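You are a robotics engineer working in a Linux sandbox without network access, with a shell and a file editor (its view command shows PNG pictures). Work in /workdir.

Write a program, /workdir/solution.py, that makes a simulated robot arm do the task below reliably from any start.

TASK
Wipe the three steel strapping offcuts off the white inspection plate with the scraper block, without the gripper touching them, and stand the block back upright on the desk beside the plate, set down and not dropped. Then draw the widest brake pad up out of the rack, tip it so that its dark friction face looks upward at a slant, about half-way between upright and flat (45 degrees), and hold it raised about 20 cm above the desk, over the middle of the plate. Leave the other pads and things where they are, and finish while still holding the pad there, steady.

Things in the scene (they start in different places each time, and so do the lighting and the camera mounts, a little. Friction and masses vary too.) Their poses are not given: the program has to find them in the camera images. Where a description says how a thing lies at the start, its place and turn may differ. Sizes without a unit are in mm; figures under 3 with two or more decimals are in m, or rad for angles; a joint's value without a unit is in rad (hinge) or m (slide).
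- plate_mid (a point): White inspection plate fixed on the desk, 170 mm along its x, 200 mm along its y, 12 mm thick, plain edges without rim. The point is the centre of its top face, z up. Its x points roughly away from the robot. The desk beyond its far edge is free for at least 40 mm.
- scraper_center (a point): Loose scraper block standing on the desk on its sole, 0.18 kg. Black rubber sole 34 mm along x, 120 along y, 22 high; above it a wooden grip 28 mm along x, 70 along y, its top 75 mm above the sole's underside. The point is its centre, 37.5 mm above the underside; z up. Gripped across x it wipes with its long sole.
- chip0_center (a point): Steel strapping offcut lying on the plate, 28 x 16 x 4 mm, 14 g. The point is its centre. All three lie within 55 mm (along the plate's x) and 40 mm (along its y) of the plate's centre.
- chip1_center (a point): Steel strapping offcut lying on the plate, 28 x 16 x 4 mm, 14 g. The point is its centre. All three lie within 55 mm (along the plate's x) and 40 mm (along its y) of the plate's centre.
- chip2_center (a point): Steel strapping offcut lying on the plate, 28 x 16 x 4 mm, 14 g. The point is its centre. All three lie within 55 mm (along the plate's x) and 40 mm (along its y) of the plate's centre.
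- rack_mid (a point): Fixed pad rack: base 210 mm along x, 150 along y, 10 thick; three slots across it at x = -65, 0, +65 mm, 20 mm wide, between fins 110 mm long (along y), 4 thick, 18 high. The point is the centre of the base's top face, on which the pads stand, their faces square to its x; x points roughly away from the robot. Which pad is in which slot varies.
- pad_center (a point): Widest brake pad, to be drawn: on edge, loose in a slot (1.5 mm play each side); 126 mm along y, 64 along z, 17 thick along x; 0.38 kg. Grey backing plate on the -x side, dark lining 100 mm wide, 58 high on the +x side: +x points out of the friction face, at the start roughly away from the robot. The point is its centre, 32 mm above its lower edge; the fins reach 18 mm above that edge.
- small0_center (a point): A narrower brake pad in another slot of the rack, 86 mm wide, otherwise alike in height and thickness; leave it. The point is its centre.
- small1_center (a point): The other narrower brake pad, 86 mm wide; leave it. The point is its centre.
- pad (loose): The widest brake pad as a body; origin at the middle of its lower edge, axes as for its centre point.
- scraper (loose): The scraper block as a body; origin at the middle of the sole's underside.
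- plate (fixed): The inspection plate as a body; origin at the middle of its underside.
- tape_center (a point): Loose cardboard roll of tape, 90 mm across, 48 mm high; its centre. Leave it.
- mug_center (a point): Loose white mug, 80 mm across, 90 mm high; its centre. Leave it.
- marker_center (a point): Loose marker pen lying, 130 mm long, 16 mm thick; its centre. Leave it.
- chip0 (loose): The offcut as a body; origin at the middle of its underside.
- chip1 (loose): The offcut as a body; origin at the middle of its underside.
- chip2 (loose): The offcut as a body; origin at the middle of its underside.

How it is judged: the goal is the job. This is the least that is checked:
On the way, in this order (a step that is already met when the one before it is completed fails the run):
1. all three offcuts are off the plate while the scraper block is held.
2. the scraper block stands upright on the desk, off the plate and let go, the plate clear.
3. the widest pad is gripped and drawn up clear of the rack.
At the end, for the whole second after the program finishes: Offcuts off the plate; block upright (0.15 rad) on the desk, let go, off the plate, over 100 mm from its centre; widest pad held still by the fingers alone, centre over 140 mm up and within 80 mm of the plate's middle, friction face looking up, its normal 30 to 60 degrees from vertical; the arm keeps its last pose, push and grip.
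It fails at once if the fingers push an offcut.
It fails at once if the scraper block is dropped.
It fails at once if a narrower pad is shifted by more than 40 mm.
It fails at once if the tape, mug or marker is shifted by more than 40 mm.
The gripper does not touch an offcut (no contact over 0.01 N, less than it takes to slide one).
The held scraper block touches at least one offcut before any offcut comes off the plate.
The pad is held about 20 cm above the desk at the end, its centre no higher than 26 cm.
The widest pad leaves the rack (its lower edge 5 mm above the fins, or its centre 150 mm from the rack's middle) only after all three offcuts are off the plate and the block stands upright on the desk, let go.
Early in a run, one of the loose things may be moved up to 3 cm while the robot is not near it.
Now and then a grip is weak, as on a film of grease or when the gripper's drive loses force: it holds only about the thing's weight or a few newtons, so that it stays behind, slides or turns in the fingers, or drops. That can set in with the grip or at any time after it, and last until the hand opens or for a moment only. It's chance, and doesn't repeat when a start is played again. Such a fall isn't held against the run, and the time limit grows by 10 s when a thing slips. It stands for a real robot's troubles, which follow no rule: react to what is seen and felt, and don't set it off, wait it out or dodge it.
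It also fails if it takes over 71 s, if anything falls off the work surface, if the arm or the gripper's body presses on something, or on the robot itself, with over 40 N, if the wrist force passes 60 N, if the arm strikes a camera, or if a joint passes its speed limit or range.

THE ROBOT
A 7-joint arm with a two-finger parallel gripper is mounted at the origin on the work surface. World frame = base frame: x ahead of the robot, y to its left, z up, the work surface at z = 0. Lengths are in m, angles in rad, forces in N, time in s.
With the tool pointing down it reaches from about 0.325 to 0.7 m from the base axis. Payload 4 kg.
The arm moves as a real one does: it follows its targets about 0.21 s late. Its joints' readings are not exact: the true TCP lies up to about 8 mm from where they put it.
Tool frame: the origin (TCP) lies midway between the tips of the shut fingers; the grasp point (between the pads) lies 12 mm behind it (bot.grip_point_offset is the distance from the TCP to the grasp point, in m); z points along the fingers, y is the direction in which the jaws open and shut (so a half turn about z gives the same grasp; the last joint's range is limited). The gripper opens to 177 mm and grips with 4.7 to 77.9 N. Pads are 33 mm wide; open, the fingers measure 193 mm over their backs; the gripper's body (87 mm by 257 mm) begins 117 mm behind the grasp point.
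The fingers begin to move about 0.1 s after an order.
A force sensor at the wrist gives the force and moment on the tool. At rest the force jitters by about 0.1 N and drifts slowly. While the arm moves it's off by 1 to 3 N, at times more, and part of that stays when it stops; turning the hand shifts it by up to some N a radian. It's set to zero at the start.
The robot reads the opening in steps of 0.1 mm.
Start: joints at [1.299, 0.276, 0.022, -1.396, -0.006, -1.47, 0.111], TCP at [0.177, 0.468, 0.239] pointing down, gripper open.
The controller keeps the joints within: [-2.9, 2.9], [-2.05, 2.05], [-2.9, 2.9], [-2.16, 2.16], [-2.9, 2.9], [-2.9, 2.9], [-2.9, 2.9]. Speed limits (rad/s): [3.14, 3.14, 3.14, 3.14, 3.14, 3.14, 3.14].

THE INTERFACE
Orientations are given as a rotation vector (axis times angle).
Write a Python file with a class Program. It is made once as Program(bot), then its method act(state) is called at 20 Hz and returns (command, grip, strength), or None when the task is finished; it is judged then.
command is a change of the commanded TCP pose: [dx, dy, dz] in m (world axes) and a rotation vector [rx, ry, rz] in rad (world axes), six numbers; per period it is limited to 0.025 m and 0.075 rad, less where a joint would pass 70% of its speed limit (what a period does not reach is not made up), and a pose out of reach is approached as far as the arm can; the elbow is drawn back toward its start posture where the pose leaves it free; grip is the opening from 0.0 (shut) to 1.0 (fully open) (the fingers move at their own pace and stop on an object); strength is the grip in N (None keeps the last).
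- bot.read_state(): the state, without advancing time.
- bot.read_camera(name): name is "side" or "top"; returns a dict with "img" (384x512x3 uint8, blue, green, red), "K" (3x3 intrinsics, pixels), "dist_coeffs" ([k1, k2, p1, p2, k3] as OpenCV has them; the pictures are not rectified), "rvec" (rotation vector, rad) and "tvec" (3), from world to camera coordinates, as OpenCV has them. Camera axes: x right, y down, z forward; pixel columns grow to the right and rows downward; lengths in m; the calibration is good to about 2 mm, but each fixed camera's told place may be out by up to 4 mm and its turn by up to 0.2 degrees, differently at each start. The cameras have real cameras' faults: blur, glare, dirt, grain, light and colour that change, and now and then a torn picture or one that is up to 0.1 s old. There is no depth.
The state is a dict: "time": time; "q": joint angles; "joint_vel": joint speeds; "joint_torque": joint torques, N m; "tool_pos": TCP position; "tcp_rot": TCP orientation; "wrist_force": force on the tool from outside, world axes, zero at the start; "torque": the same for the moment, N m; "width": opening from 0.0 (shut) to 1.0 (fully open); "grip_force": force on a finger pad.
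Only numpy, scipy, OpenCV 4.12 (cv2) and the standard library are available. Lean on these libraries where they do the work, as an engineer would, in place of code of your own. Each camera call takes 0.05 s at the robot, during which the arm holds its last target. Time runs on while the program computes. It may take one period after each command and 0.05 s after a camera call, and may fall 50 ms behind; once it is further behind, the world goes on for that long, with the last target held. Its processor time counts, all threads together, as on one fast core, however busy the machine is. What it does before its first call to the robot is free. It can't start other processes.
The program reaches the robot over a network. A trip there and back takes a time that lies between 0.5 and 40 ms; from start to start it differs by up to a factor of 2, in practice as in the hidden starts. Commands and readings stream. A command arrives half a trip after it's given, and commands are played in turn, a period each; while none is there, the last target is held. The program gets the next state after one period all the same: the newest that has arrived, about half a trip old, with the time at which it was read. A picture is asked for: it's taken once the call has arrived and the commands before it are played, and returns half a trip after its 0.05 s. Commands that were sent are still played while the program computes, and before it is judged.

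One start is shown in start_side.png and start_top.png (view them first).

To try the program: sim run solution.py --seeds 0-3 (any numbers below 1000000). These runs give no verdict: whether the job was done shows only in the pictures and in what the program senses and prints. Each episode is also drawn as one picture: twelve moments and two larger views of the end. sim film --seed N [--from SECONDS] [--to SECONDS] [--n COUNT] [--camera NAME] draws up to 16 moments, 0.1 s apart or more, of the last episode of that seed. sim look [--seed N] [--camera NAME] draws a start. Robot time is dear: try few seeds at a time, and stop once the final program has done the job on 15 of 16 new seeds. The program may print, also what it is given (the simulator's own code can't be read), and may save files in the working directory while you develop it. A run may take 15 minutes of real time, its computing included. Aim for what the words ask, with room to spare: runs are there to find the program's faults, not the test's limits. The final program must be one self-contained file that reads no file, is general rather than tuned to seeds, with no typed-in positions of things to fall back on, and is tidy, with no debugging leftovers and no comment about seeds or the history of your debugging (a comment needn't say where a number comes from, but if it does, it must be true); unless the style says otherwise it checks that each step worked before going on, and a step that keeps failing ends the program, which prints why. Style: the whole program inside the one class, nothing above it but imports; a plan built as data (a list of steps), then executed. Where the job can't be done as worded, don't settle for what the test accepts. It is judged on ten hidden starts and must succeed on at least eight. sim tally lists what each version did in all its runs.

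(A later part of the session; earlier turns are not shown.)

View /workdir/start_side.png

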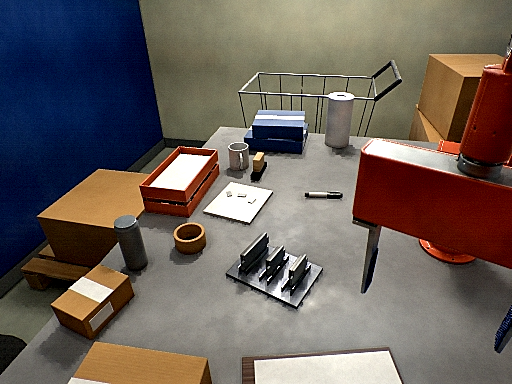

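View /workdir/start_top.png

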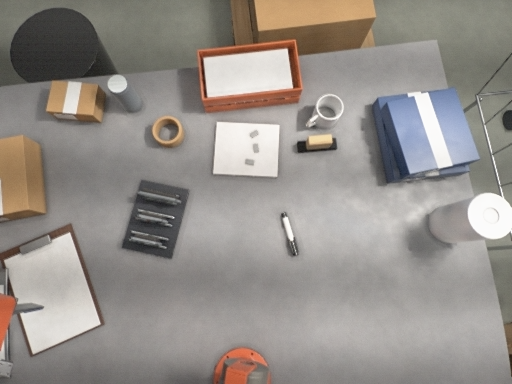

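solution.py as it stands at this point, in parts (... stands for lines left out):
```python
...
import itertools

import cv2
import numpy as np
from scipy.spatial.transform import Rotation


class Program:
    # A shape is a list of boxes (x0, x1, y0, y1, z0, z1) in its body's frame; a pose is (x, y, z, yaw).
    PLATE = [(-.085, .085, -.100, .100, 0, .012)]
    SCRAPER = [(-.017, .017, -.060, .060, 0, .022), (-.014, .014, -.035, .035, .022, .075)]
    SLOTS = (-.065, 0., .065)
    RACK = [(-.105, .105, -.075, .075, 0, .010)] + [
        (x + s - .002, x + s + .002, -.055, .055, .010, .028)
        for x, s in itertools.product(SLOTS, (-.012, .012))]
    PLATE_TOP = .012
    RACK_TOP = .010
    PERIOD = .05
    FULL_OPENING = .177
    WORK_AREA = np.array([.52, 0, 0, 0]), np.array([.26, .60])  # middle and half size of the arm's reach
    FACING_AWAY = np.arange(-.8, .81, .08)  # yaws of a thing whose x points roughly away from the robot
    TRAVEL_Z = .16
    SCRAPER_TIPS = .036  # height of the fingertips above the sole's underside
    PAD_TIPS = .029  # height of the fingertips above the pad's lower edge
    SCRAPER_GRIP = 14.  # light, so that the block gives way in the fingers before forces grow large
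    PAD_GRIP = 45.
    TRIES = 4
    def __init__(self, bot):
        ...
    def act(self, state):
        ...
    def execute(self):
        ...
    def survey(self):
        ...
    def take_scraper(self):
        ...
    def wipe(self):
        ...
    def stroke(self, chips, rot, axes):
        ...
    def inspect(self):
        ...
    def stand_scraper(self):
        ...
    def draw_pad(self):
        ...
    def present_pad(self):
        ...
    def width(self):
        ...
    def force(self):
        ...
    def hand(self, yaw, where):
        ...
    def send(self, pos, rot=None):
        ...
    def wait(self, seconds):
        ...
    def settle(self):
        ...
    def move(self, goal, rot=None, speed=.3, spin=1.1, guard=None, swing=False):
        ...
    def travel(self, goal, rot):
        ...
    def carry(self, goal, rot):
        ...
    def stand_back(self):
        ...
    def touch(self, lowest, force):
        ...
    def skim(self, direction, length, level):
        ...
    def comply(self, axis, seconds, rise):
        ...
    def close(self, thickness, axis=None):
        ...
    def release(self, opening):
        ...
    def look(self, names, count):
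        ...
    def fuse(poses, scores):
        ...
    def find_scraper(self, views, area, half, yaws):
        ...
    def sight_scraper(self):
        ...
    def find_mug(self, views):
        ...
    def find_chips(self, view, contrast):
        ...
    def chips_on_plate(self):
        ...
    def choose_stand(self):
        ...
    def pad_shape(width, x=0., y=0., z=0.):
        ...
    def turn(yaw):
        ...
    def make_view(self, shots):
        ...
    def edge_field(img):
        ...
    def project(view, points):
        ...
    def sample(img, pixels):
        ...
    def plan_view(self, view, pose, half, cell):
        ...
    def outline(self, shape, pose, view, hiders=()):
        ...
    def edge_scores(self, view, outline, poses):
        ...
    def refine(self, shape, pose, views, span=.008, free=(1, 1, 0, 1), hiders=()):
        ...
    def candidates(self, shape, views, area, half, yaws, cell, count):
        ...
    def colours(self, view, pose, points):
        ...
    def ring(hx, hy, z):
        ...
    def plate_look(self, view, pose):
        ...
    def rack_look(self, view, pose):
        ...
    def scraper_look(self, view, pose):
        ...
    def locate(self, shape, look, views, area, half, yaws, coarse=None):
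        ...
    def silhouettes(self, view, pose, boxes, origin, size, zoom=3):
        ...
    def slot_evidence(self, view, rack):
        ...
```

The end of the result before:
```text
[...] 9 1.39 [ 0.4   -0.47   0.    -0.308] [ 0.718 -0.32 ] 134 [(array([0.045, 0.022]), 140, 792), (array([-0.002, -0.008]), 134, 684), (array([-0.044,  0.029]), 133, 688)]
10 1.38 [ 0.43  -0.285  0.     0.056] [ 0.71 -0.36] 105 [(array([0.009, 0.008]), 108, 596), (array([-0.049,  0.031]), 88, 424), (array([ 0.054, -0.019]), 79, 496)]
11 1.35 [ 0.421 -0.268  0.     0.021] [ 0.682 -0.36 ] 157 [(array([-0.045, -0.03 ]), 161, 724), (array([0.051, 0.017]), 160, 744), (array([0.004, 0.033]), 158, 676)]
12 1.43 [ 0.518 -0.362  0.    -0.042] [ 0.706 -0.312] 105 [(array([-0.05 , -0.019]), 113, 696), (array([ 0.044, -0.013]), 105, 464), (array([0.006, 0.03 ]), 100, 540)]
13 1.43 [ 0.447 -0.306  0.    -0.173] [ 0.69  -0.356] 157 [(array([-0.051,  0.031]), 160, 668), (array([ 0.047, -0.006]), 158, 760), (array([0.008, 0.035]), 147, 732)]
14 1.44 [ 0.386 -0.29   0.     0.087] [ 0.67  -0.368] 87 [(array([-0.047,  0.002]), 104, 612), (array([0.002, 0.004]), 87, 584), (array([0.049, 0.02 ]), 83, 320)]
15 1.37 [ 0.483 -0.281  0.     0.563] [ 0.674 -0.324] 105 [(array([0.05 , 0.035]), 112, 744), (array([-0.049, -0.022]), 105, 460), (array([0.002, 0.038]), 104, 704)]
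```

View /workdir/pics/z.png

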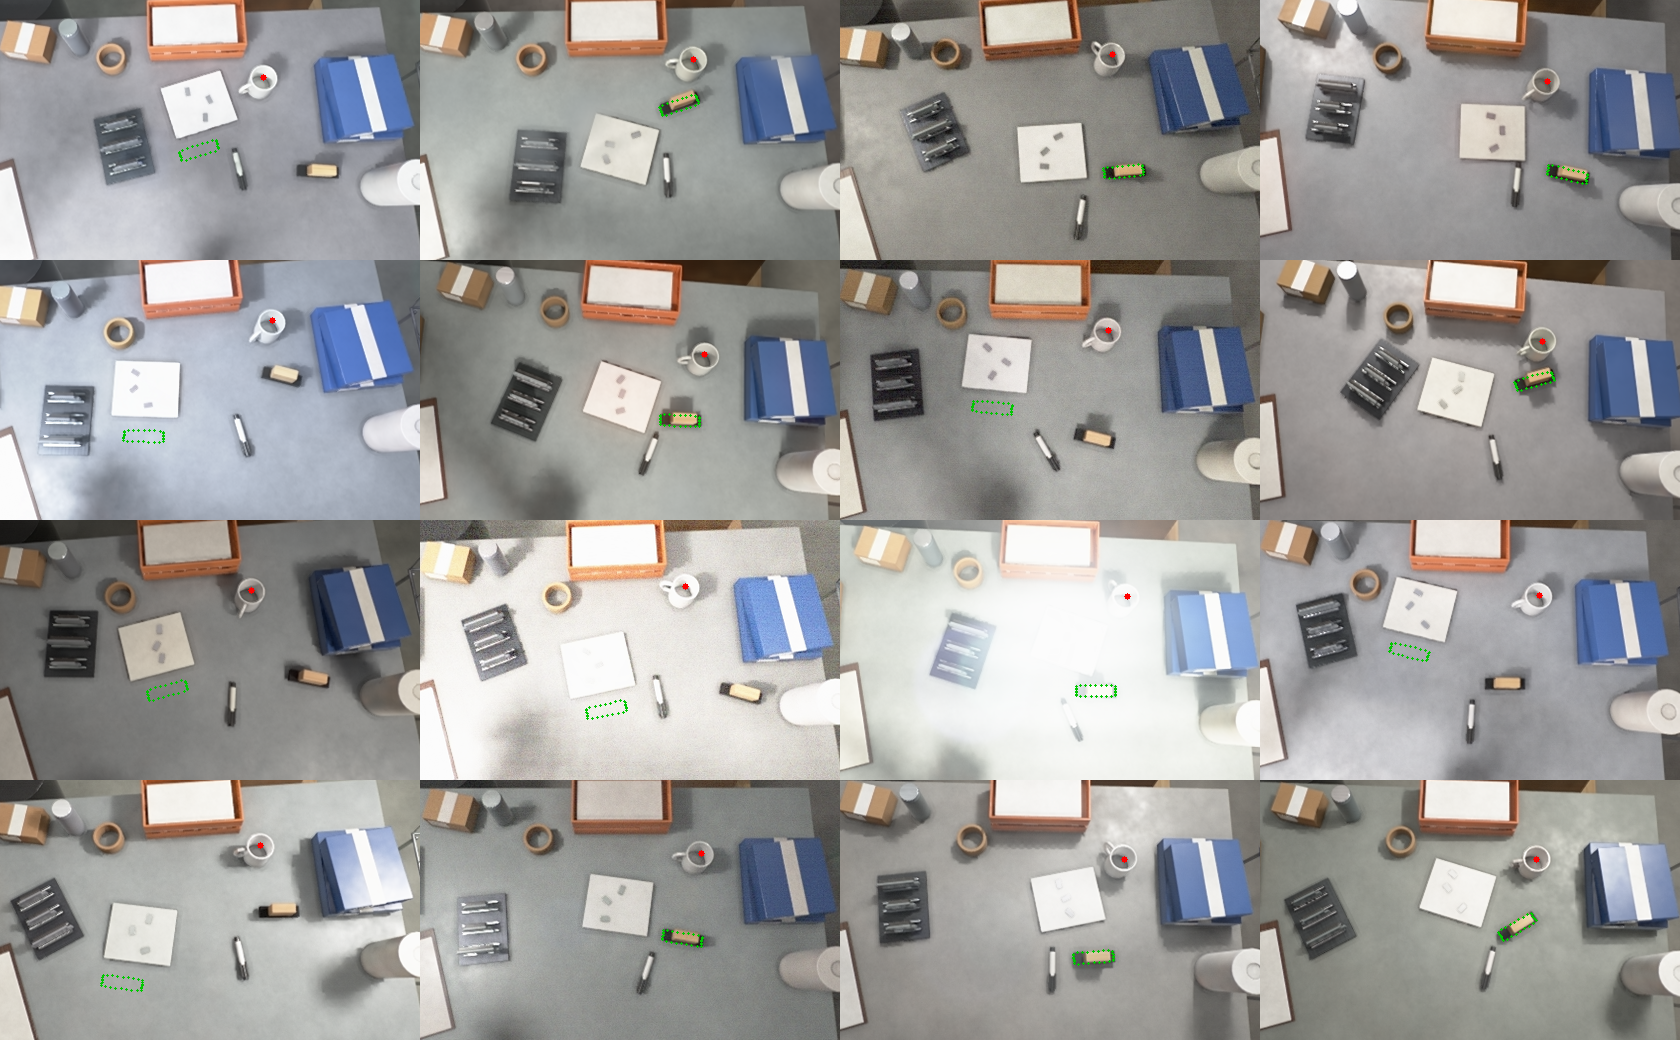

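```bash
cd /workdir; python3 - <<'E'
s=open('solution.py').read()
first,rest=s.split('\n',1)
rest=rest.replace("class Program:\n","class Program:\n    "+first+"\n\n")
open('solution.py','w').write(rest)
E
cat > tail.txt <<'E'


import pickle, time as _t
np.set_printoptions(precision=4, suppress=True, linewidth=170)
Base = Program
class Program(Base):
    def __init__(s, bot):
        s.log=[]; s.shots=[]
        class B:
            def read_state(_): return bot.read_state()
            def read_camera(_, n):
                c=bot.read_camera(n); s.shots.append((s.state['time'],n,c)); return c
        super().__init__(B())
        s.tag='%03d'%(_t.time()*1000%1000)+'%03d'%(_t.time()%1000)
        print('log',s.tag)
    def act(s, st):
        r=super().act(st)
        s.log.append((st,s.pos.copy(),s.opening,s.strength))
        if r is None or len(s.log)%200==0: pickle.dump((s.log,s.shots,{k:v for k,v in s.__dict__.items() if isinstance(v,(np.ndarray,float,dict))}),open('/workdir/data/r%s.pkl'%s.tag,'wb'))
        if r is None: print('end',st['tool_pos'],st['q'],st['wrist_force'],st['torque'],s.width())
        return r
    def p(s,*a): print('  %.1f'%s.state['time'],*a)
    def survey(s):
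        yield from super().survey(); s.p('plate',s.plate,'rack',s.rack,s.slot,'scr',s.scraper)
    def touch(s,lo,f):
        r=yield from super().touch(lo,f); s.p('touch',r and round((r-lo)*1000,1)); return r
    def sight_scraper(s):
        r=super().sight_scraper(); s.p('sight',r); return r
    def find_scraper(s,*a):
        r=super().find_scraper(*a); s.p('scraper',r); return r
    def chips_on_plate(s):
        r=super().chips_on_plate(); s.p('chips',[(c['at'].round(3).tolist(),round(c['contrast']),round(c['area']*1e6)) for c in r]); return r
    def skim(s,*a):
        n=len(s.log); yield from super().skim(*a); F=np.array([l[0]['wrist_force'] for l in s.log[n+6:]]); Z=np.array([l[0]['tool_pos'][2] for l in s.log[n+6:]])-a[2]
        s.p('skim F',F.min(0).round(1),F.max(0).round(1),'z',(Z[::8]*1000).round(1))
    def close(s,*a):
        yield from super().close(*a); s.p('closed',round(s.width(),4),s.force().round(1))
E
cat > dev.sh <<'E'
cat solution.py tail.txt > dev.py; sim run dev.py --seeds $1
E
sh dev.sh 0-1
```

```text
seed 0: ran (42.22 s, 1.16 s of it while the program computed)
  peaks (forces smoothed over 0.04 s; joint_speed as a share of its limit): {'wrist_N': 33.39, 'joint_speed': 0.4}
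  printed:
    log 250795
      0.0 scraper [ 0.6179 -0.3103  0.      0.3133]
      0.0 plate [ 0.4853 -0.1219  0.     -0.291 ] rack [ 0.4368  0.1217  0.     -0.0759] 0.0 scr [ 0.6179 -0.3103  0.      0.3133]
      6.9 scraper [ 0.6164 -0.3098  0.      0.2405]
      9.3 closed 0.028 [-2.9 -0.   1.2]
      10.1 chips [([0.053, -0.038], 190, 624), ([0.005, 0.029], 175, 680), ([-0.041, 0.028], 172, 652)]
      13.4 sight [ 0.0011 -0.0043  0.    ]
      15.4 touch 5.0
      19.3 skim F [-19.5  -0.6  -2.8] [ 0.2 12.3 29. ] z [-0.8 -0.9 -0.9  0.4  2.2  1.7  1.1  1.   1.1]
      22.5 chips []
      25.6 touch 4.4
      27.0 scraper [ 0.6102 -0.3117  0.      0.2293]
      32.9 closed 0.0169 [-1.8  0.4  2.2]
    40.9 s: done
    end [ 0.4849 -0.1244  0.1977] [ 0.6057  0.3553 -0.2531 -1.8529 -0.7327 -1.2257  0.5443] [ 3.7794 -3.2763 -4.8836] [1.5013 0.1584 0.0442] 0.016833957158962798
seed 1: ran (71.62 s, 2.33 s of it while the program computed)
  peaks (forces smoothed over 0.04 s; joint_speed as a share of its limit): {'wrist_N': 6.82, 'joint_speed': 0.35}
  printed:
    log 251795
      0.0 scraper [ 0.3998 -0.4606  0.     -0.1003]
      0.0 plate [ 0.6271 -0.1127  0.      0.2703] rack [0.5032 0.1232 0.     0.2107] 0.0 scr [ 0.3998 -0.4606  0.     -0.1003]
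      7.0 scraper [ 0.423  -0.4723  0.     -0.0931]
      9.8 closed 0.028 [2.5 1.8 6.1]
    10.4 s: 'take scraper' failed: it slipped out of the fingers
      16.3 scraper [ 0.4138 -0.4703  0.     -0.0965]
      22.2 scraper [ 0.4141 -0.4696  0.     -0.0893]
      25.0 closed 0.028 [2.2 1.5 2.9]
    25.7 s: 'take scraper' failed: it slipped out of the fingers
      31.5 scraper [ 0.4054 -0.467   0.     -0.0951]
      37.5 scraper [ 0.4055 -0.4674  0.     -0.0879]
      40.3 closed 0.028 [1.3 1.2 2.5]
      41.1 chips [([-0.048, -0.008], 169, 676), ([0.003, -0.038], 161, 636), ([0.049, 0.02], 160, 676)]
      44.6 sight [-0.0014 -0.0043  0.    ]
      47.0 touch 3.9
      51.0 skim F [-0.4  0.8 -2.8] [2.  2.2 2.2] z [-0.5 -0.5  0.1  0.5  0.2  0.  -0.  -0.   0.   0. ]
      53.2 chips []
      56.1 touch 5.4
      57.5 scraper [ 0.4773 -0.1101  0.      0.2064]
      62.5 closed 0.0169 [1.  1.7 1.8]
    70.3 s: done
    end [ 0.6276 -0.1147  0.1979] [ 0.5371  0.6256 -0.3315 -1.4598 -0.6476 -1.1862  0.3025] [-3.6877  1.626  -2.0002] [1.4519 0.3305 0.02  ] 0.016833957158962798
seed 0 drawn, picture: /workdir/pics/film_19_0.png
seed 1 drawn, picture: /workdir/pics/film_19_1.png
2 run
```

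View /workdir/pics/film_19_1.png

```bash
cd /workdir; cat > lg.py <<'E'
import sys,pickle,numpy as np
np.set_printoptions(precision=4,suppress=True,linewidth=190)
log,_,_=pickle.load(open('data/r%s.pkl'%sys.argv[1],'rb'))
for st,p,o,s in log[::int(sys.argv[4]) if len(sys.argv)>4 else 1]:
    if float(sys.argv[2])<=st['time']<=float(sys.argv[3]): print('%.2f'%st['time'],p,st['tool_pos'],st['wrist_force'].round(1),st['torque'].round(2),'%.1f %.1f'%(st['width']*177,st['grip_force']),s)
E
python3 lg.py 251795 8.6 10.6; python3 lg.py 251795 39.7 41.3; echo; python3 lg.py 250795 14.9 19.3 2
```

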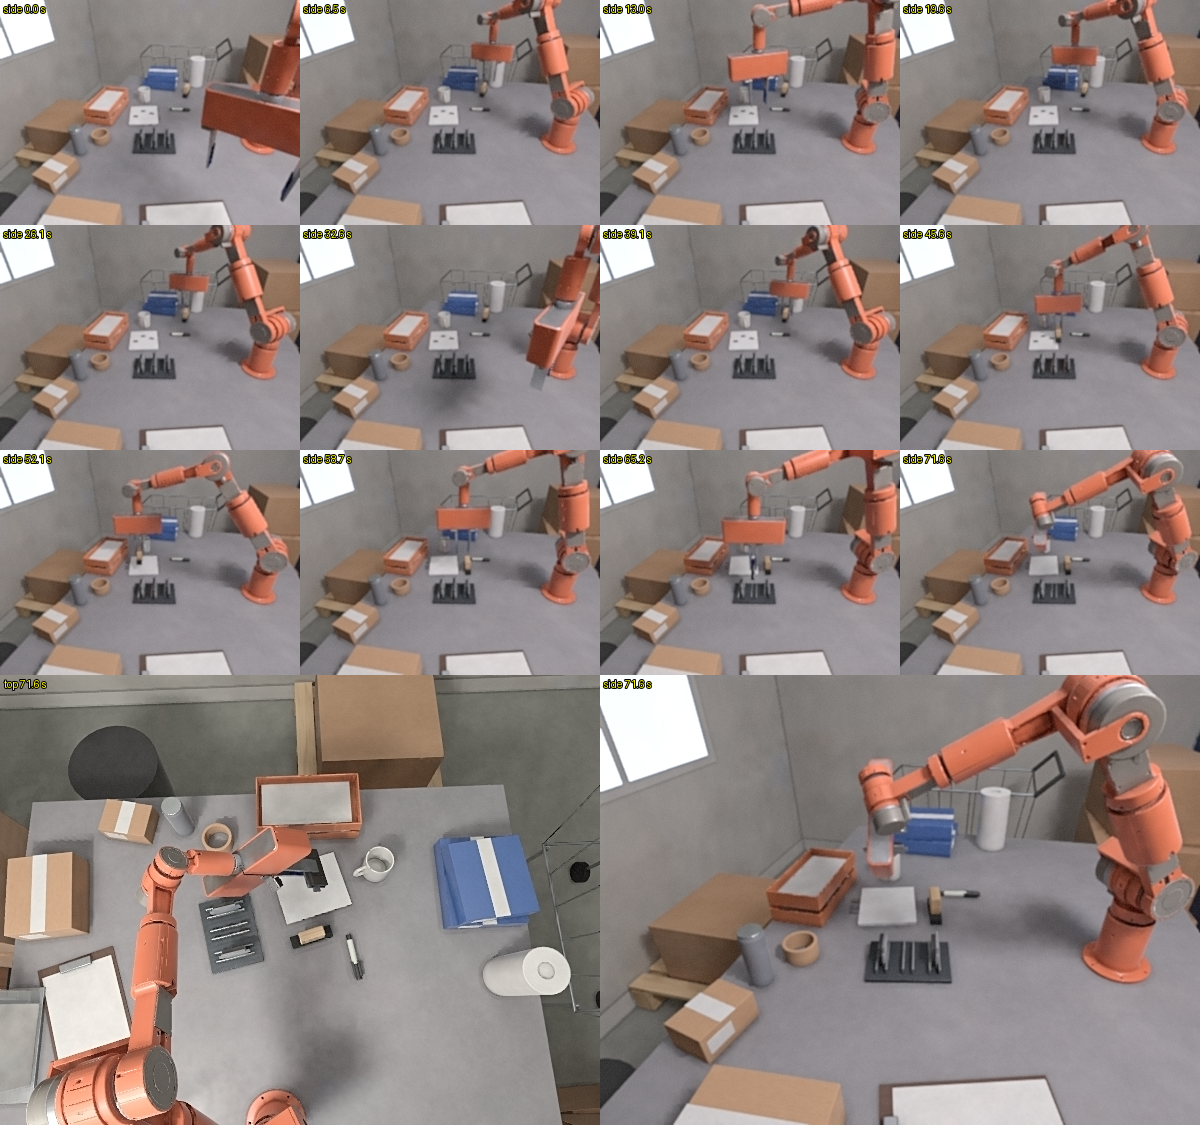

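```text
8.61 [ 0.423  -0.4723  0.036 ] [ 0.4231 -0.4722  0.0389] [ 0.6  1.3 -0.4] [ 0.02 -0.   -0.  ] 66.0 0.0 14.0
8.66 [ 0.423  -0.4723  0.036 ] [ 0.4231 -0.4723  0.0379] [ 0.4  0.8 -0.2] [ 0.02  0.   -0.01] 66.0 0.0 14.0
8.71 [ 0.423  -0.4723  0.036 ] [ 0.4231 -0.4724  0.0373] [ 0.7  0.6 -0.1] [ 0.02  0.   -0.01] 66.0 0.0 14.0
8.76 [ 0.423  -0.4723  0.036 ] [ 0.4231 -0.4724  0.0369] [0.8 0.9 0. ] [ 0.02 -0.   -0.01] 66.0 0.0 14.0
8.81 [ 0.423  -0.4723  0.036 ] [ 0.4231 -0.4724  0.0367] [0.8 1.  0.1] [ 0.01  0.   -0.01] 66.0 0.0 14.0
8.86 [ 0.423  -0.4723  0.036 ] [ 0.4231 -0.4724  0.0365] [0.5 0.7 0.3] [ 0.02 -0.   -0.  ] 66.0 0.0 14.0
8.91 [ 0.423  -0.4723  0.036 ] [ 0.4231 -0.4724  0.0363] [0.4 0.8 0.1] [ 0.01 -0.    0.  ] 66.0 0.0 14.0
8.96 [ 0.423  -0.4723  0.036 ] [ 0.4231 -0.4724  0.0362] [0.4 0.9 0.1] [ 0.02 -0.   -0.  ] 66.0 0.0 14.0
9.01 [ 0.423  -0.4723  0.036 ] [ 0.4231 -0.4723  0.0361] [ 0.5  0.9 -0. ] [ 0.01  0.   -0.01] 66.0 0.0 14.0
9.06 [ 0.423  -0.4723  0.036 ] [ 0.423  -0.4723  0.0359] [0.7 0.8 0. ] [ 0.02  0.   -0.  ] 66.0 0.0 14.0
9.11 [ 0.423  -0.4723  0.036 ] [ 0.423  -0.4723  0.0358] [0.7 0.6 0.1] [ 0.01 -0.   -0.  ] 66.0 0.0 14.0
9.16 [ 0.423  -0.4723  0.036 ] [ 0.423  -0.4723  0.0357] [0.7 0.6 0.3] [ 0.02  0.   -0.01] 66.0 0.0 14.0
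9.21 [ 0.423  -0.4723  0.036 ] [ 0.423  -0.4722  0.0356] [0.7 0.7 0.4] [ 0.02  0.   -0.01] 66.0 0.0 14.0
9.26 [ 0.423  -0.4723  0.036 ] [ 0.423  -0.4722  0.0356] [0.7 0.8 0.3] [ 0.02 -0.   -0.01] 66.0 0.0 14.0
9.31 [ 0.423  -0.4723  0.036 ] [ 0.4229 -0.4722  0.0355] [0.7 1.  0.1] [ 0.02 -0.   -0.  ] 66.0 0.0 14.0
9.36 [ 0.423  -0.4723  0.036 ] [ 0.4229 -0.4722  0.0354] [0.6 0.8 0.2] [ 0.01 -0.01 -0.  ] 66.0 0.0 14.0
9.41 [ 0.423  -0.4723  0.036 ] [ 0.4229 -0.4722  0.0353] [0.7 1.  0.2] [ 0.02  0.   -0.01] 63.7 0.0 14.0
9.46 [ 0.423  -0.4723  0.036 ] [ 0.4229 -0.4721  0.0352] [ 0.7  0.8 -0. ] [ 0.01  0.   -0.  ] 56.5 0.0 14.0
9.51 [ 0.423  -0.4723  0.036 ] [ 0.4229 -0.4721  0.0351] [0.7 0.7 0.2] [ 0.02 -0.   -0.01] 47.5 0.0 14.0
9.56 [ 0.423  -0.4723  0.036 ] [ 0.4237 -0.4725  0.0351] [2.1 2.4 0.4] [ 0.24 -0.3  -0.02] 37.9 0.5 14.0
9.61 [ 0.423  -0.4723  0.036 ] [ 0.4256 -0.4728  0.0356] [ 4.4 -0.6  2.6] [-0.22 -0.7   0.01] 28.7 13.1 14.0
9.66 [ 0.423  -0.4723  0.036 ] [ 0.4254 -0.4726  0.0354] [3.  1.  4.2] [ 0.11 -0.62 -0.01] 28.0 13.9 14.0
9.71 [ 0.423  -0.4723  0.036 ] [ 0.4254 -0.4726  0.0353] [2.9 1.5 5.2] [ 0.15 -0.57 -0.01] 28.0 13.9 14.0
9.76 [ 0.423  -0.4723  0.0373] [ 0.4255 -0.4727  0.0353] [2.5 1.8 6.1] [ 0.25 -0.47 -0.02] 28.0 13.9 14.0
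9.81 [ 0.423  -0.4723  0.0407] [ 0.4251 -0.4726  0.0348] [2.7 0.1 0.4] [-0.06 -0.48 -0.  ] 27.9 6.8 14.0
9.86 [ 0.423  -0.4723  0.0457] [ 0.4244 -0.4725  0.0347] [ 1.5  0.8 -0.2] [ 0.03 -0.23 -0.01] 27.9 4.7 14.0
9.91 [ 0.423  -0.4723  0.0518] [ 0.424  -0.4726  0.0346] [ 2.1  0.3 -0. ] [-0.09 -0.43 -0.01] 27.9 4.5 14.0
9.96 [ 0.423  -0.4723  0.0585] [ 0.423  -0.4719  0.0349] [ 1.5  0.3 -1.3] [-0.06 -0.26 -0.01] 27.9 4.5 14.0
10.01 [ 0.423  -0.4723  0.0652] [ 0.4218 -0.471   0.0363] [ 1.8  0.7 -1.1] [-0.04 -0.29 -0.  ] 28.0 4.5 14.0
10.06 [ 0.423  -0.4723  0.0713] [ 0.4211 -0.4704  0.0392] [ 1.8  1.3 -1.1] [ 0.01 -0.25 -0.01] 28.0 4.5 14.0
10.11 [ 0.423  -0.4723  0.0763] [ 0.4212 -0.4706  0.0439] [ 1.4  0.8 -0.4] [ 0.01 -0.14 -0.03] 27.9 4.5 14.0
10.16 [ 0.423  -0.4723  0.0797] [ 0.4212 -0.4711  0.0497] [ 0.3  0.5 -0.1] [ 0.01  0.01 -0.04] 27.9 4.5 14.0
10.21 [ 0.423  -0.4723  0.081 ] [ 0.4211 -0.4715  0.0559] [0.8 0.2 0.2] [ 0.    0.02 -0.04] 27.9 4.5 14.0
10.26 [ 0.423  -0.4723  0.081 ] [ 0.4211 -0.4717  0.062 ] [1.2 0.3 0.8] [ 0.01  0.02 -0.03] 27.9 4.5 14.0
10.31 [ 0.423  -0.4723  0.081 ] [ 0.421  -0.4719  0.0676] [1.5 0.2 0.3] [ 0.01  0.01 -0.01] 27.9 4.5 14.0
10.36 [ 0.423  -0.4723  0.081 ] [ 0.4211 -0.4721  0.0721] [0.9 0.8 0.7] [ 0.02  0.04 -0.  ] 26.6 0.0 14.0
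10.41 [ 0.423  -0.4723  0.081 ] [ 0.4215 -0.4726  0.0755] [0.9 0.3 0.4] [-0.01 -0.01 -0.01] 10.2 0.0 14.0
10.46 [ 0.423  -0.4723  0.081 ] [ 0.4218 -0.4726  0.0776] [1.  0.9 0.7] [ 0.01 -0.   -0.01] 3.5 0.0 14.0
10.51 [ 0.423  -0.4723  0.081 ] [ 0.4219 -0.4725  0.0788] [1.2 0.7 0.2] [ 0.01 -0.   -0.01] 1.3 0.0 14.0
10.56 [ 0.423  -0.4723  0.081 ] [ 0.4222 -0.4723  0.0795] [ 0.7  0.8 -0.3] [ 0.01 -0.   -0.  ] 3.2 0.0 14.0
39.74 [ 0.4054 -0.467   0.036 ] [ 0.4051 -0.4667  0.0349] [0.6 1.  0.3] [ 0.02 -0.   -0.01] 66.0 0.0 14.0
39.79 [ 0.4054 -0.467   0.036 ] [ 0.4051 -0.4668  0.0352] [0.8 1.  0. ] [ 0.01 -0.   -0.01] 66.0 0.0 14.0
39.84 [ 0.4054 -0.467   0.036 ] [ 0.4052 -0.4668  0.0354] [ 0.5  0.9 -0. ] [ 0.01 -0.    0.  ] 66.0 0.0 14.0
39.89 [ 0.4054 -0.467   0.036 ] [ 0.4053 -0.4669  0.0356] [0.3 0.8 0.1] [ 0.01 -0.    0.  ] 66.0 0.0 14.0
39.94 [ 0.4054 -0.467   0.036 ] [ 0.4053 -0.467   0.0357] [0.5 0.6 0.2] [ 0.02 -0.   -0.  ] 66.0 0.0 14.0
39.99 [ 0.4054 -0.467   0.036 ] [ 0.4053 -0.467   0.0358] [0.5 0.7 0.2] [ 0.02  0.01 -0.  ] 63.7 0.0 14.0
40.04 [ 0.4054 -0.467   0.036 ] [ 0.4053 -0.467   0.0358] [0.7 0.6 0. ] [ 0.01  0.   -0.01] 56.5 0.0 14.0
40.09 [ 0.4054 -0.467   0.036 ] [ 0.4054 -0.467   0.0359] [0.6 0.7 0.1] [ 0.01  0.   -0.01] 47.5 0.0 14.0
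40.14 [ 0.4054 -0.467   0.036 ] [ 0.4061 -0.4674  0.036 ] [ 1.5  2.8 -0.5] [ 0.25 -0.32  0.01] 37.9 0.5 14.0
40.19 [ 0.4054 -0.467   0.036 ] [ 0.4082 -0.4677  0.0367] [ 3.7 -0.8  1.5] [-0.26 -0.58 -0.01] 28.7 13.3 14.0
40.24 [ 0.4054 -0.467   0.036 ] [ 0.408  -0.4666  0.0365] [1.4 1.2 1.8] [-0.09  0.13  0.01] 28.0 13.9 14.0
40.29 [ 0.4054 -0.467   0.036 ] [ 0.408  -0.4666  0.0364] [1.3 1.4 2.2] [ 0.25 -0.2   0.05] 28.0 13.9 14.0
40.34 [ 0.4054 -0.467   0.0373] [ 0.408  -0.4666  0.0365] [1.3 1.2 2.5] [ 0.16 -0.16  0.06] 28.0 13.9 14.0
40.39 [ 0.4054 -0.467   0.0407] [ 0.4079 -0.4666  0.0365] [1.7 1.8 3.1] [ 0.27 -0.29  0.07] 28.0 13.9 14.0
40.44 [ 0.4054 -0.467   0.0457] [ 0.4079 -0.4666  0.0365] [1.9 2.1 3. ] [ 0.35 -0.35  0.07] 28.0 13.9 14.0
40.49 [ 0.4054 -0.467   0.0518] [ 0.4078 -0.4667  0.0365] [2.6 1.2 0.4] [ 0.09 -0.49  0.01] 28.0 13.9 14.0
40.54 [ 0.4054 -0.467   0.0585] [ 0.4061 -0.4664  0.0366] [ 0.7  0.8 -2.8] [ 0.02 -0.01 -0.01] 28.0 13.9 14.0
40.59 [ 0.4054 -0.467   0.0652] [ 0.404  -0.4657  0.0375] [ 0.9  0.5 -3. ] [ 0.02  0.01 -0.01] 28.0 13.9 14.0
40.64 [ 0.4054 -0.467   0.0713] [ 0.4021 -0.465   0.0398] [ 0.7  0.5 -3.4] [ 0.03 -0.   -0.01] 28.0 13.9 14.0
40.69 [ 0.4054 -0.467   0.0763] [ 0.4006 -0.4647  0.0441] [-0.6  1.2 -3.6] [ 0.1   0.1  -0.01] 28.0 13.9 14.0
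40.74 [ 0.4054 -0.467   0.0797] [ 0.4009 -0.466   0.0497] [ 1.   1.1 -2.9] [ 0.02 -0.03 -0.01] 28.0 13.9 14.0
40.79 [ 0.4054 -0.467   0.081 ] [ 0.4016 -0.467   0.056 ] [ 1.   1.2 -1.5] [-0.03  0.02 -0.01] 28.0 13.9 14.0
40.84 [ 0.4054 -0.467   0.081 ] [ 0.4028 -0.4672  0.0622] [ 0.9  0.9 -1.4] [ 0.02 -0.03 -0.01] 28.0 13.9 14.0
40.89 [ 0.4054 -0.467   0.081 ] [ 0.4036 -0.4672  0.0677] [ 0.7  1.6 -1.5] [ 0.02 -0.01 -0.02] 28.0 13.9 14.0
40.94 [ 0.4054 -0.467   0.081 ] [ 0.4043 -0.4672  0.0722] [ 0.5  0.7 -0.3] [ 0.02 -0.01 -0.01] 28.0 13.9 14.0
40.99 [ 0.4054 -0.467   0.081 ] [ 0.4048 -0.4671  0.0754] [ 0.9  0.8 -0.6] [ 0.01 -0.01 -0.  ] 28.0 13.9 14.0
41.04 [ 0.4054 -0.467   0.081 ] [ 0.4051 -0.4669  0.0775] [ 1.1  1.2 -1.1] [ 0.02 -0.01 -0.01] 28.0 13.9 14.0
41.09 [ 0.4054 -0.467   0.081 ] [ 0.4053 -0.4666  0.0787] [ 0.9  0.9 -1.4] [ 0.03 -0.01 -0.  ] 28.0 13.9 14.0
41.14 [ 0.4054 -0.467   0.081 ] [ 0.4055 -0.4664  0.0794] [ 0.9  0.8 -1.4] [ 0.02 -0.01 -0.01] 28.0 13.9 14.0

14.93 [ 0.4043 -0.0986  0.0494] [ 0.4042 -0.0986  0.0498] [-0.3  0.  -1.7] [0.   0.02 0.01] 28.0 13.9 14.0
15.03 [ 0.4043 -0.0986  0.049 ] [ 0.4042 -0.0987  0.0494] [-0.4  0.  -1.6] [0.   0.02 0.01] 28.0 13.9 14.0
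15.13 [ 0.4043 -0.0986  0.0486] [ 0.4041 -0.0988  0.049 ] [-0.8  0.2 -1.5] [0.   0.03 0.  ] 28.0 13.9 14.0
15.23 [ 0.4043 -0.0986  0.0482] [ 0.4041 -0.0988  0.0486] [-0.4 -0.1 -1.5] [-0.    0.03  0.  ] 28.0 13.9 14.0
15.33 [ 0.4043 -0.0986  0.0478] [ 0.4042 -0.0988  0.0483] [-0.8  0.7  0.6] [ 0.08  0.14 -0.02] 28.0 13.9 14.0
15.43 [ 0.4043 -0.0986  0.0488] [ 0.4042 -0.0987  0.0482] [-1.3  1.4  3.5] [ 0.18  0.33 -0.05] 28.0 13.9 14.0
15.53 [ 0.4043 -0.0986  0.0488] [ 0.4044 -0.0985  0.048 ] [-1.4  1.9  4.7] [ 0.31  0.33 -0.05] 28.0 13.9 14.0
15.63 [ 0.4043 -0.0986  0.0488] [ 0.4044 -0.0986  0.048 ] [-1.1  2.   4.5] [ 0.36  0.29 -0.05] 28.0 13.9 14.0
15.73 [ 0.4043 -0.0986  0.0488] [ 0.4044 -0.0986  0.048 ] [-0.9  2.1  4.4] [ 0.38  0.22 -0.04] 28.0 13.9 14.0
15.83 [ 0.4045 -0.0986  0.0489] [ 0.4044 -0.0986  0.048 ] [-0.7  2.3  4.2] [ 0.43  0.17 -0.03] 28.0 13.9 14.0
15.93 [ 0.4054 -0.0989  0.0491] [ 0.4044 -0.0986  0.048 ] [-0.5  2.5  4.1] [ 0.48  0.12 -0.03] 28.0 13.9 14.0
16.03 [ 0.4071 -0.0994  0.0492] [ 0.4044 -0.0986  0.048 ] [-0.5  2.7  4.2] [ 0.55  0.08 -0.03] 28.0 13.9 14.0
16.13 [ 0.4097 -0.1002  0.0494] [ 0.4045 -0.0986  0.0479] [-0.2  3.6  9.2] [ 0.77  0.12 -0.04] 28.0 14.0 14.0
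16.23 [ 0.4129 -0.1011  0.0496] [ 0.4047 -0.0986  0.0478] [-3.1  4.2 10.6] [ 0.88  0.72 -0.06] 27.9 13.9 14.0
16.33 [ 0.4169 -0.1023  0.0499] [ 0.405  -0.0987  0.0478] [-5.5  4.5 14. ] [ 1.08  1.49 -0.11] 27.9 14.0 14.0
16.43 [ 0.4214 -0.1037  0.0502] [ 0.4052 -0.0988  0.0478] [-10.    6.8  19.3] [ 1.81  2.59 -0.06] 27.9 14.0 14.0
16.53 [ 0.4265 -0.1052  0.0506] [ 0.4056 -0.0989  0.0479] [-13.9  10.6  24.5] [ 2.72  3.92 -0.01] 27.9 14.0 14.0
16.63 [ 0.4321 -0.1069  0.051 ] [ 0.4068 -0.0996  0.0478] [-19.5  12.   24.2] [ 2.66  4.69 -0.02] 28.1 13.8 14.0
16.73 [ 0.4382 -0.1087  0.0514] [ 0.4176 -0.1036  0.0478] [-0.3  0.9 -1.2] [-0.    0.02 -0.  ] 28.0 13.9 14.0
16.83 [ 0.4446 -0.1106  0.0517] [ 0.4266 -0.1064  0.0484] [-0.   0.3 -1.5] [-0.01 -0.02  0.  ] 28.0 13.9 14.0
16.93 [ 0.4513 -0.1126  0.0519] [ 0.4323 -0.108   0.0492] [-0.1 -0.4 -2. ] [-0.    0.04  0.01] 28.0 13.9 14.0
17.03 [ 0.4583 -0.1147  0.0519] [ 0.4381 -0.1096  0.05  ] [-0.8  0.2 -0.6] [ 0.01  0.04 -0.  ] 28.0 13.9 14.0
17.13 [ 0.4654 -0.1169  0.0518] [ 0.4442 -0.1113  0.0505] [-0.8  0.4 -0.8] [0.01 0.06 0.  ] 28.0 13.9 14.0
17.23 [ 0.4727 -0.119   0.0516] [ 0.4515 -0.1133  0.0508] [-0.3 -0.3 -1.6] [0.01 0.04 0.01] 28.0 13.9 14.0
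17.33 [ 0.4801 -0.1213  0.0514] [ 0.4588 -0.1154  0.0509] [-0.4  0.1 -2. ] [0.01 0.04 0.  ] 28.0 13.9 14.0
17.43 [ 0.4875 -0.1235  0.0512] [ 0.4661 -0.1175  0.0509] [-0.9 -0.1 -2.3] [0.   0.04 0.  ] 28.0 13.9 14.0
17.53 [ 0.4948 -0.1257  0.051 ] [ 0.4735 -0.1197  0.0508] [-0.4  0.6 -2.8] [0.01 0.05 0.01] 28.0 13.9 14.0
17.63 [ 0.5021 -0.1278  0.0509] [ 0.4809 -0.1219  0.0506] [-0.5  0.9 -2.2] [0.02 0.04 0.  ] 28.0 13.9 14.0
17.73 [ 0.5091 -0.1299  0.0507] [ 0.4883 -0.1241  0.0504] [-1.1  0.5 -1.7] [0.01 0.05 0.01] 28.0 13.9 14.0
17.83 [ 0.516  -0.132   0.0506] [ 0.4956 -0.1262  0.0503] [-0.4  0.5 -1.5] [0.02 0.04 0.01] 28.0 13.9 14.0
17.93 [ 0.5225 -0.134   0.0506] [ 0.5028 -0.1284  0.0501] [-0.5  0.6 -1. ] [0.01 0.03 0.  ] 28.0 13.9 14.0
18.03 [ 0.5288 -0.1358  0.0506] [ 0.5098 -0.1305  0.05  ] [-0.8  0.2 -1.3] [ 0.02  0.04 -0.  ] 28.0 13.9 14.0
18.13 [ 0.5346 -0.1376  0.0505] [ 0.5165 -0.1325  0.0499] [-1.   0.2 -1.9] [0.03 0.03 0.  ] 28.0 13.9 14.0
18.23 [ 0.5399 -0.1392  0.0505] [ 0.523  -0.1345  0.0499] [-1.  -0.6 -1.9] [0.01 0.05 0.01] 28.0 13.9 14.0
18.33 [ 0.5448 -0.1406  0.0505] [ 0.5291 -0.1363  0.0498] [-0.3 -0.1 -1.2] [0.01 0.02 0.01] 28.0 13.9 14.0
18.43 [ 0.549  -0.1419  0.0506] [ 0.5349 -0.138   0.0498] [-0.9  0.2 -1.1] [0.01 0.03 0.  ] 28.0 13.9 14.0
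18.53 [ 0.5527 -0.143   0.0506] [ 0.5401 -0.1396  0.0498] [-0.7  0.2 -1. ] [0.01 0.03 0.  ] 28.0 13.9 14.0
18.63 [ 0.5556 -0.1439  0.0506] [ 0.5448 -0.141   0.0498] [-0.7  0.7 -2.1] [ 0.02  0.02 -0.  ] 28.0 13.9 14.0
18.73 [ 0.5577 -0.1445  0.0506] [ 0.549  -0.1423  0.0498] [-0.6  0.3 -1.6] [0.   0.02 0.  ] 28.0 13.9 14.0
18.83 [ 0.5591 -0.1449  0.0506] [ 0.5524 -0.1433  0.0498] [-0.5  0.8 -1.6] [0.01 0.02 0.  ] 28.0 13.9 14.0
18.93 [ 0.5595 -0.145   0.0506] [ 0.5552 -0.1441  0.0498] [-0.   0.3 -1.9] [ 0.  0. -0.] 28.0 13.9 14.0
19.03 [ 0.5595 -0.145   0.0506] [ 0.5572 -0.1447  0.0498] [-0.4  0.1 -1.6] [-0.    0.01  0.  ] 28.0 13.9 14.0
19.13 [ 0.5595 -0.145   0.0506] [ 0.5584 -0.1451  0.0499] [-0.3  0.1 -1.6] [0.01 0.01 0.  ] 28.0 13.9 14.0
19.23 [ 0.5595 -0.145   0.0506] [ 0.5589 -0.1452  0.0499] [-0.6  0.6 -1.5] [0.02 0.02 0.  ] 28.0 13.9 14.0
```

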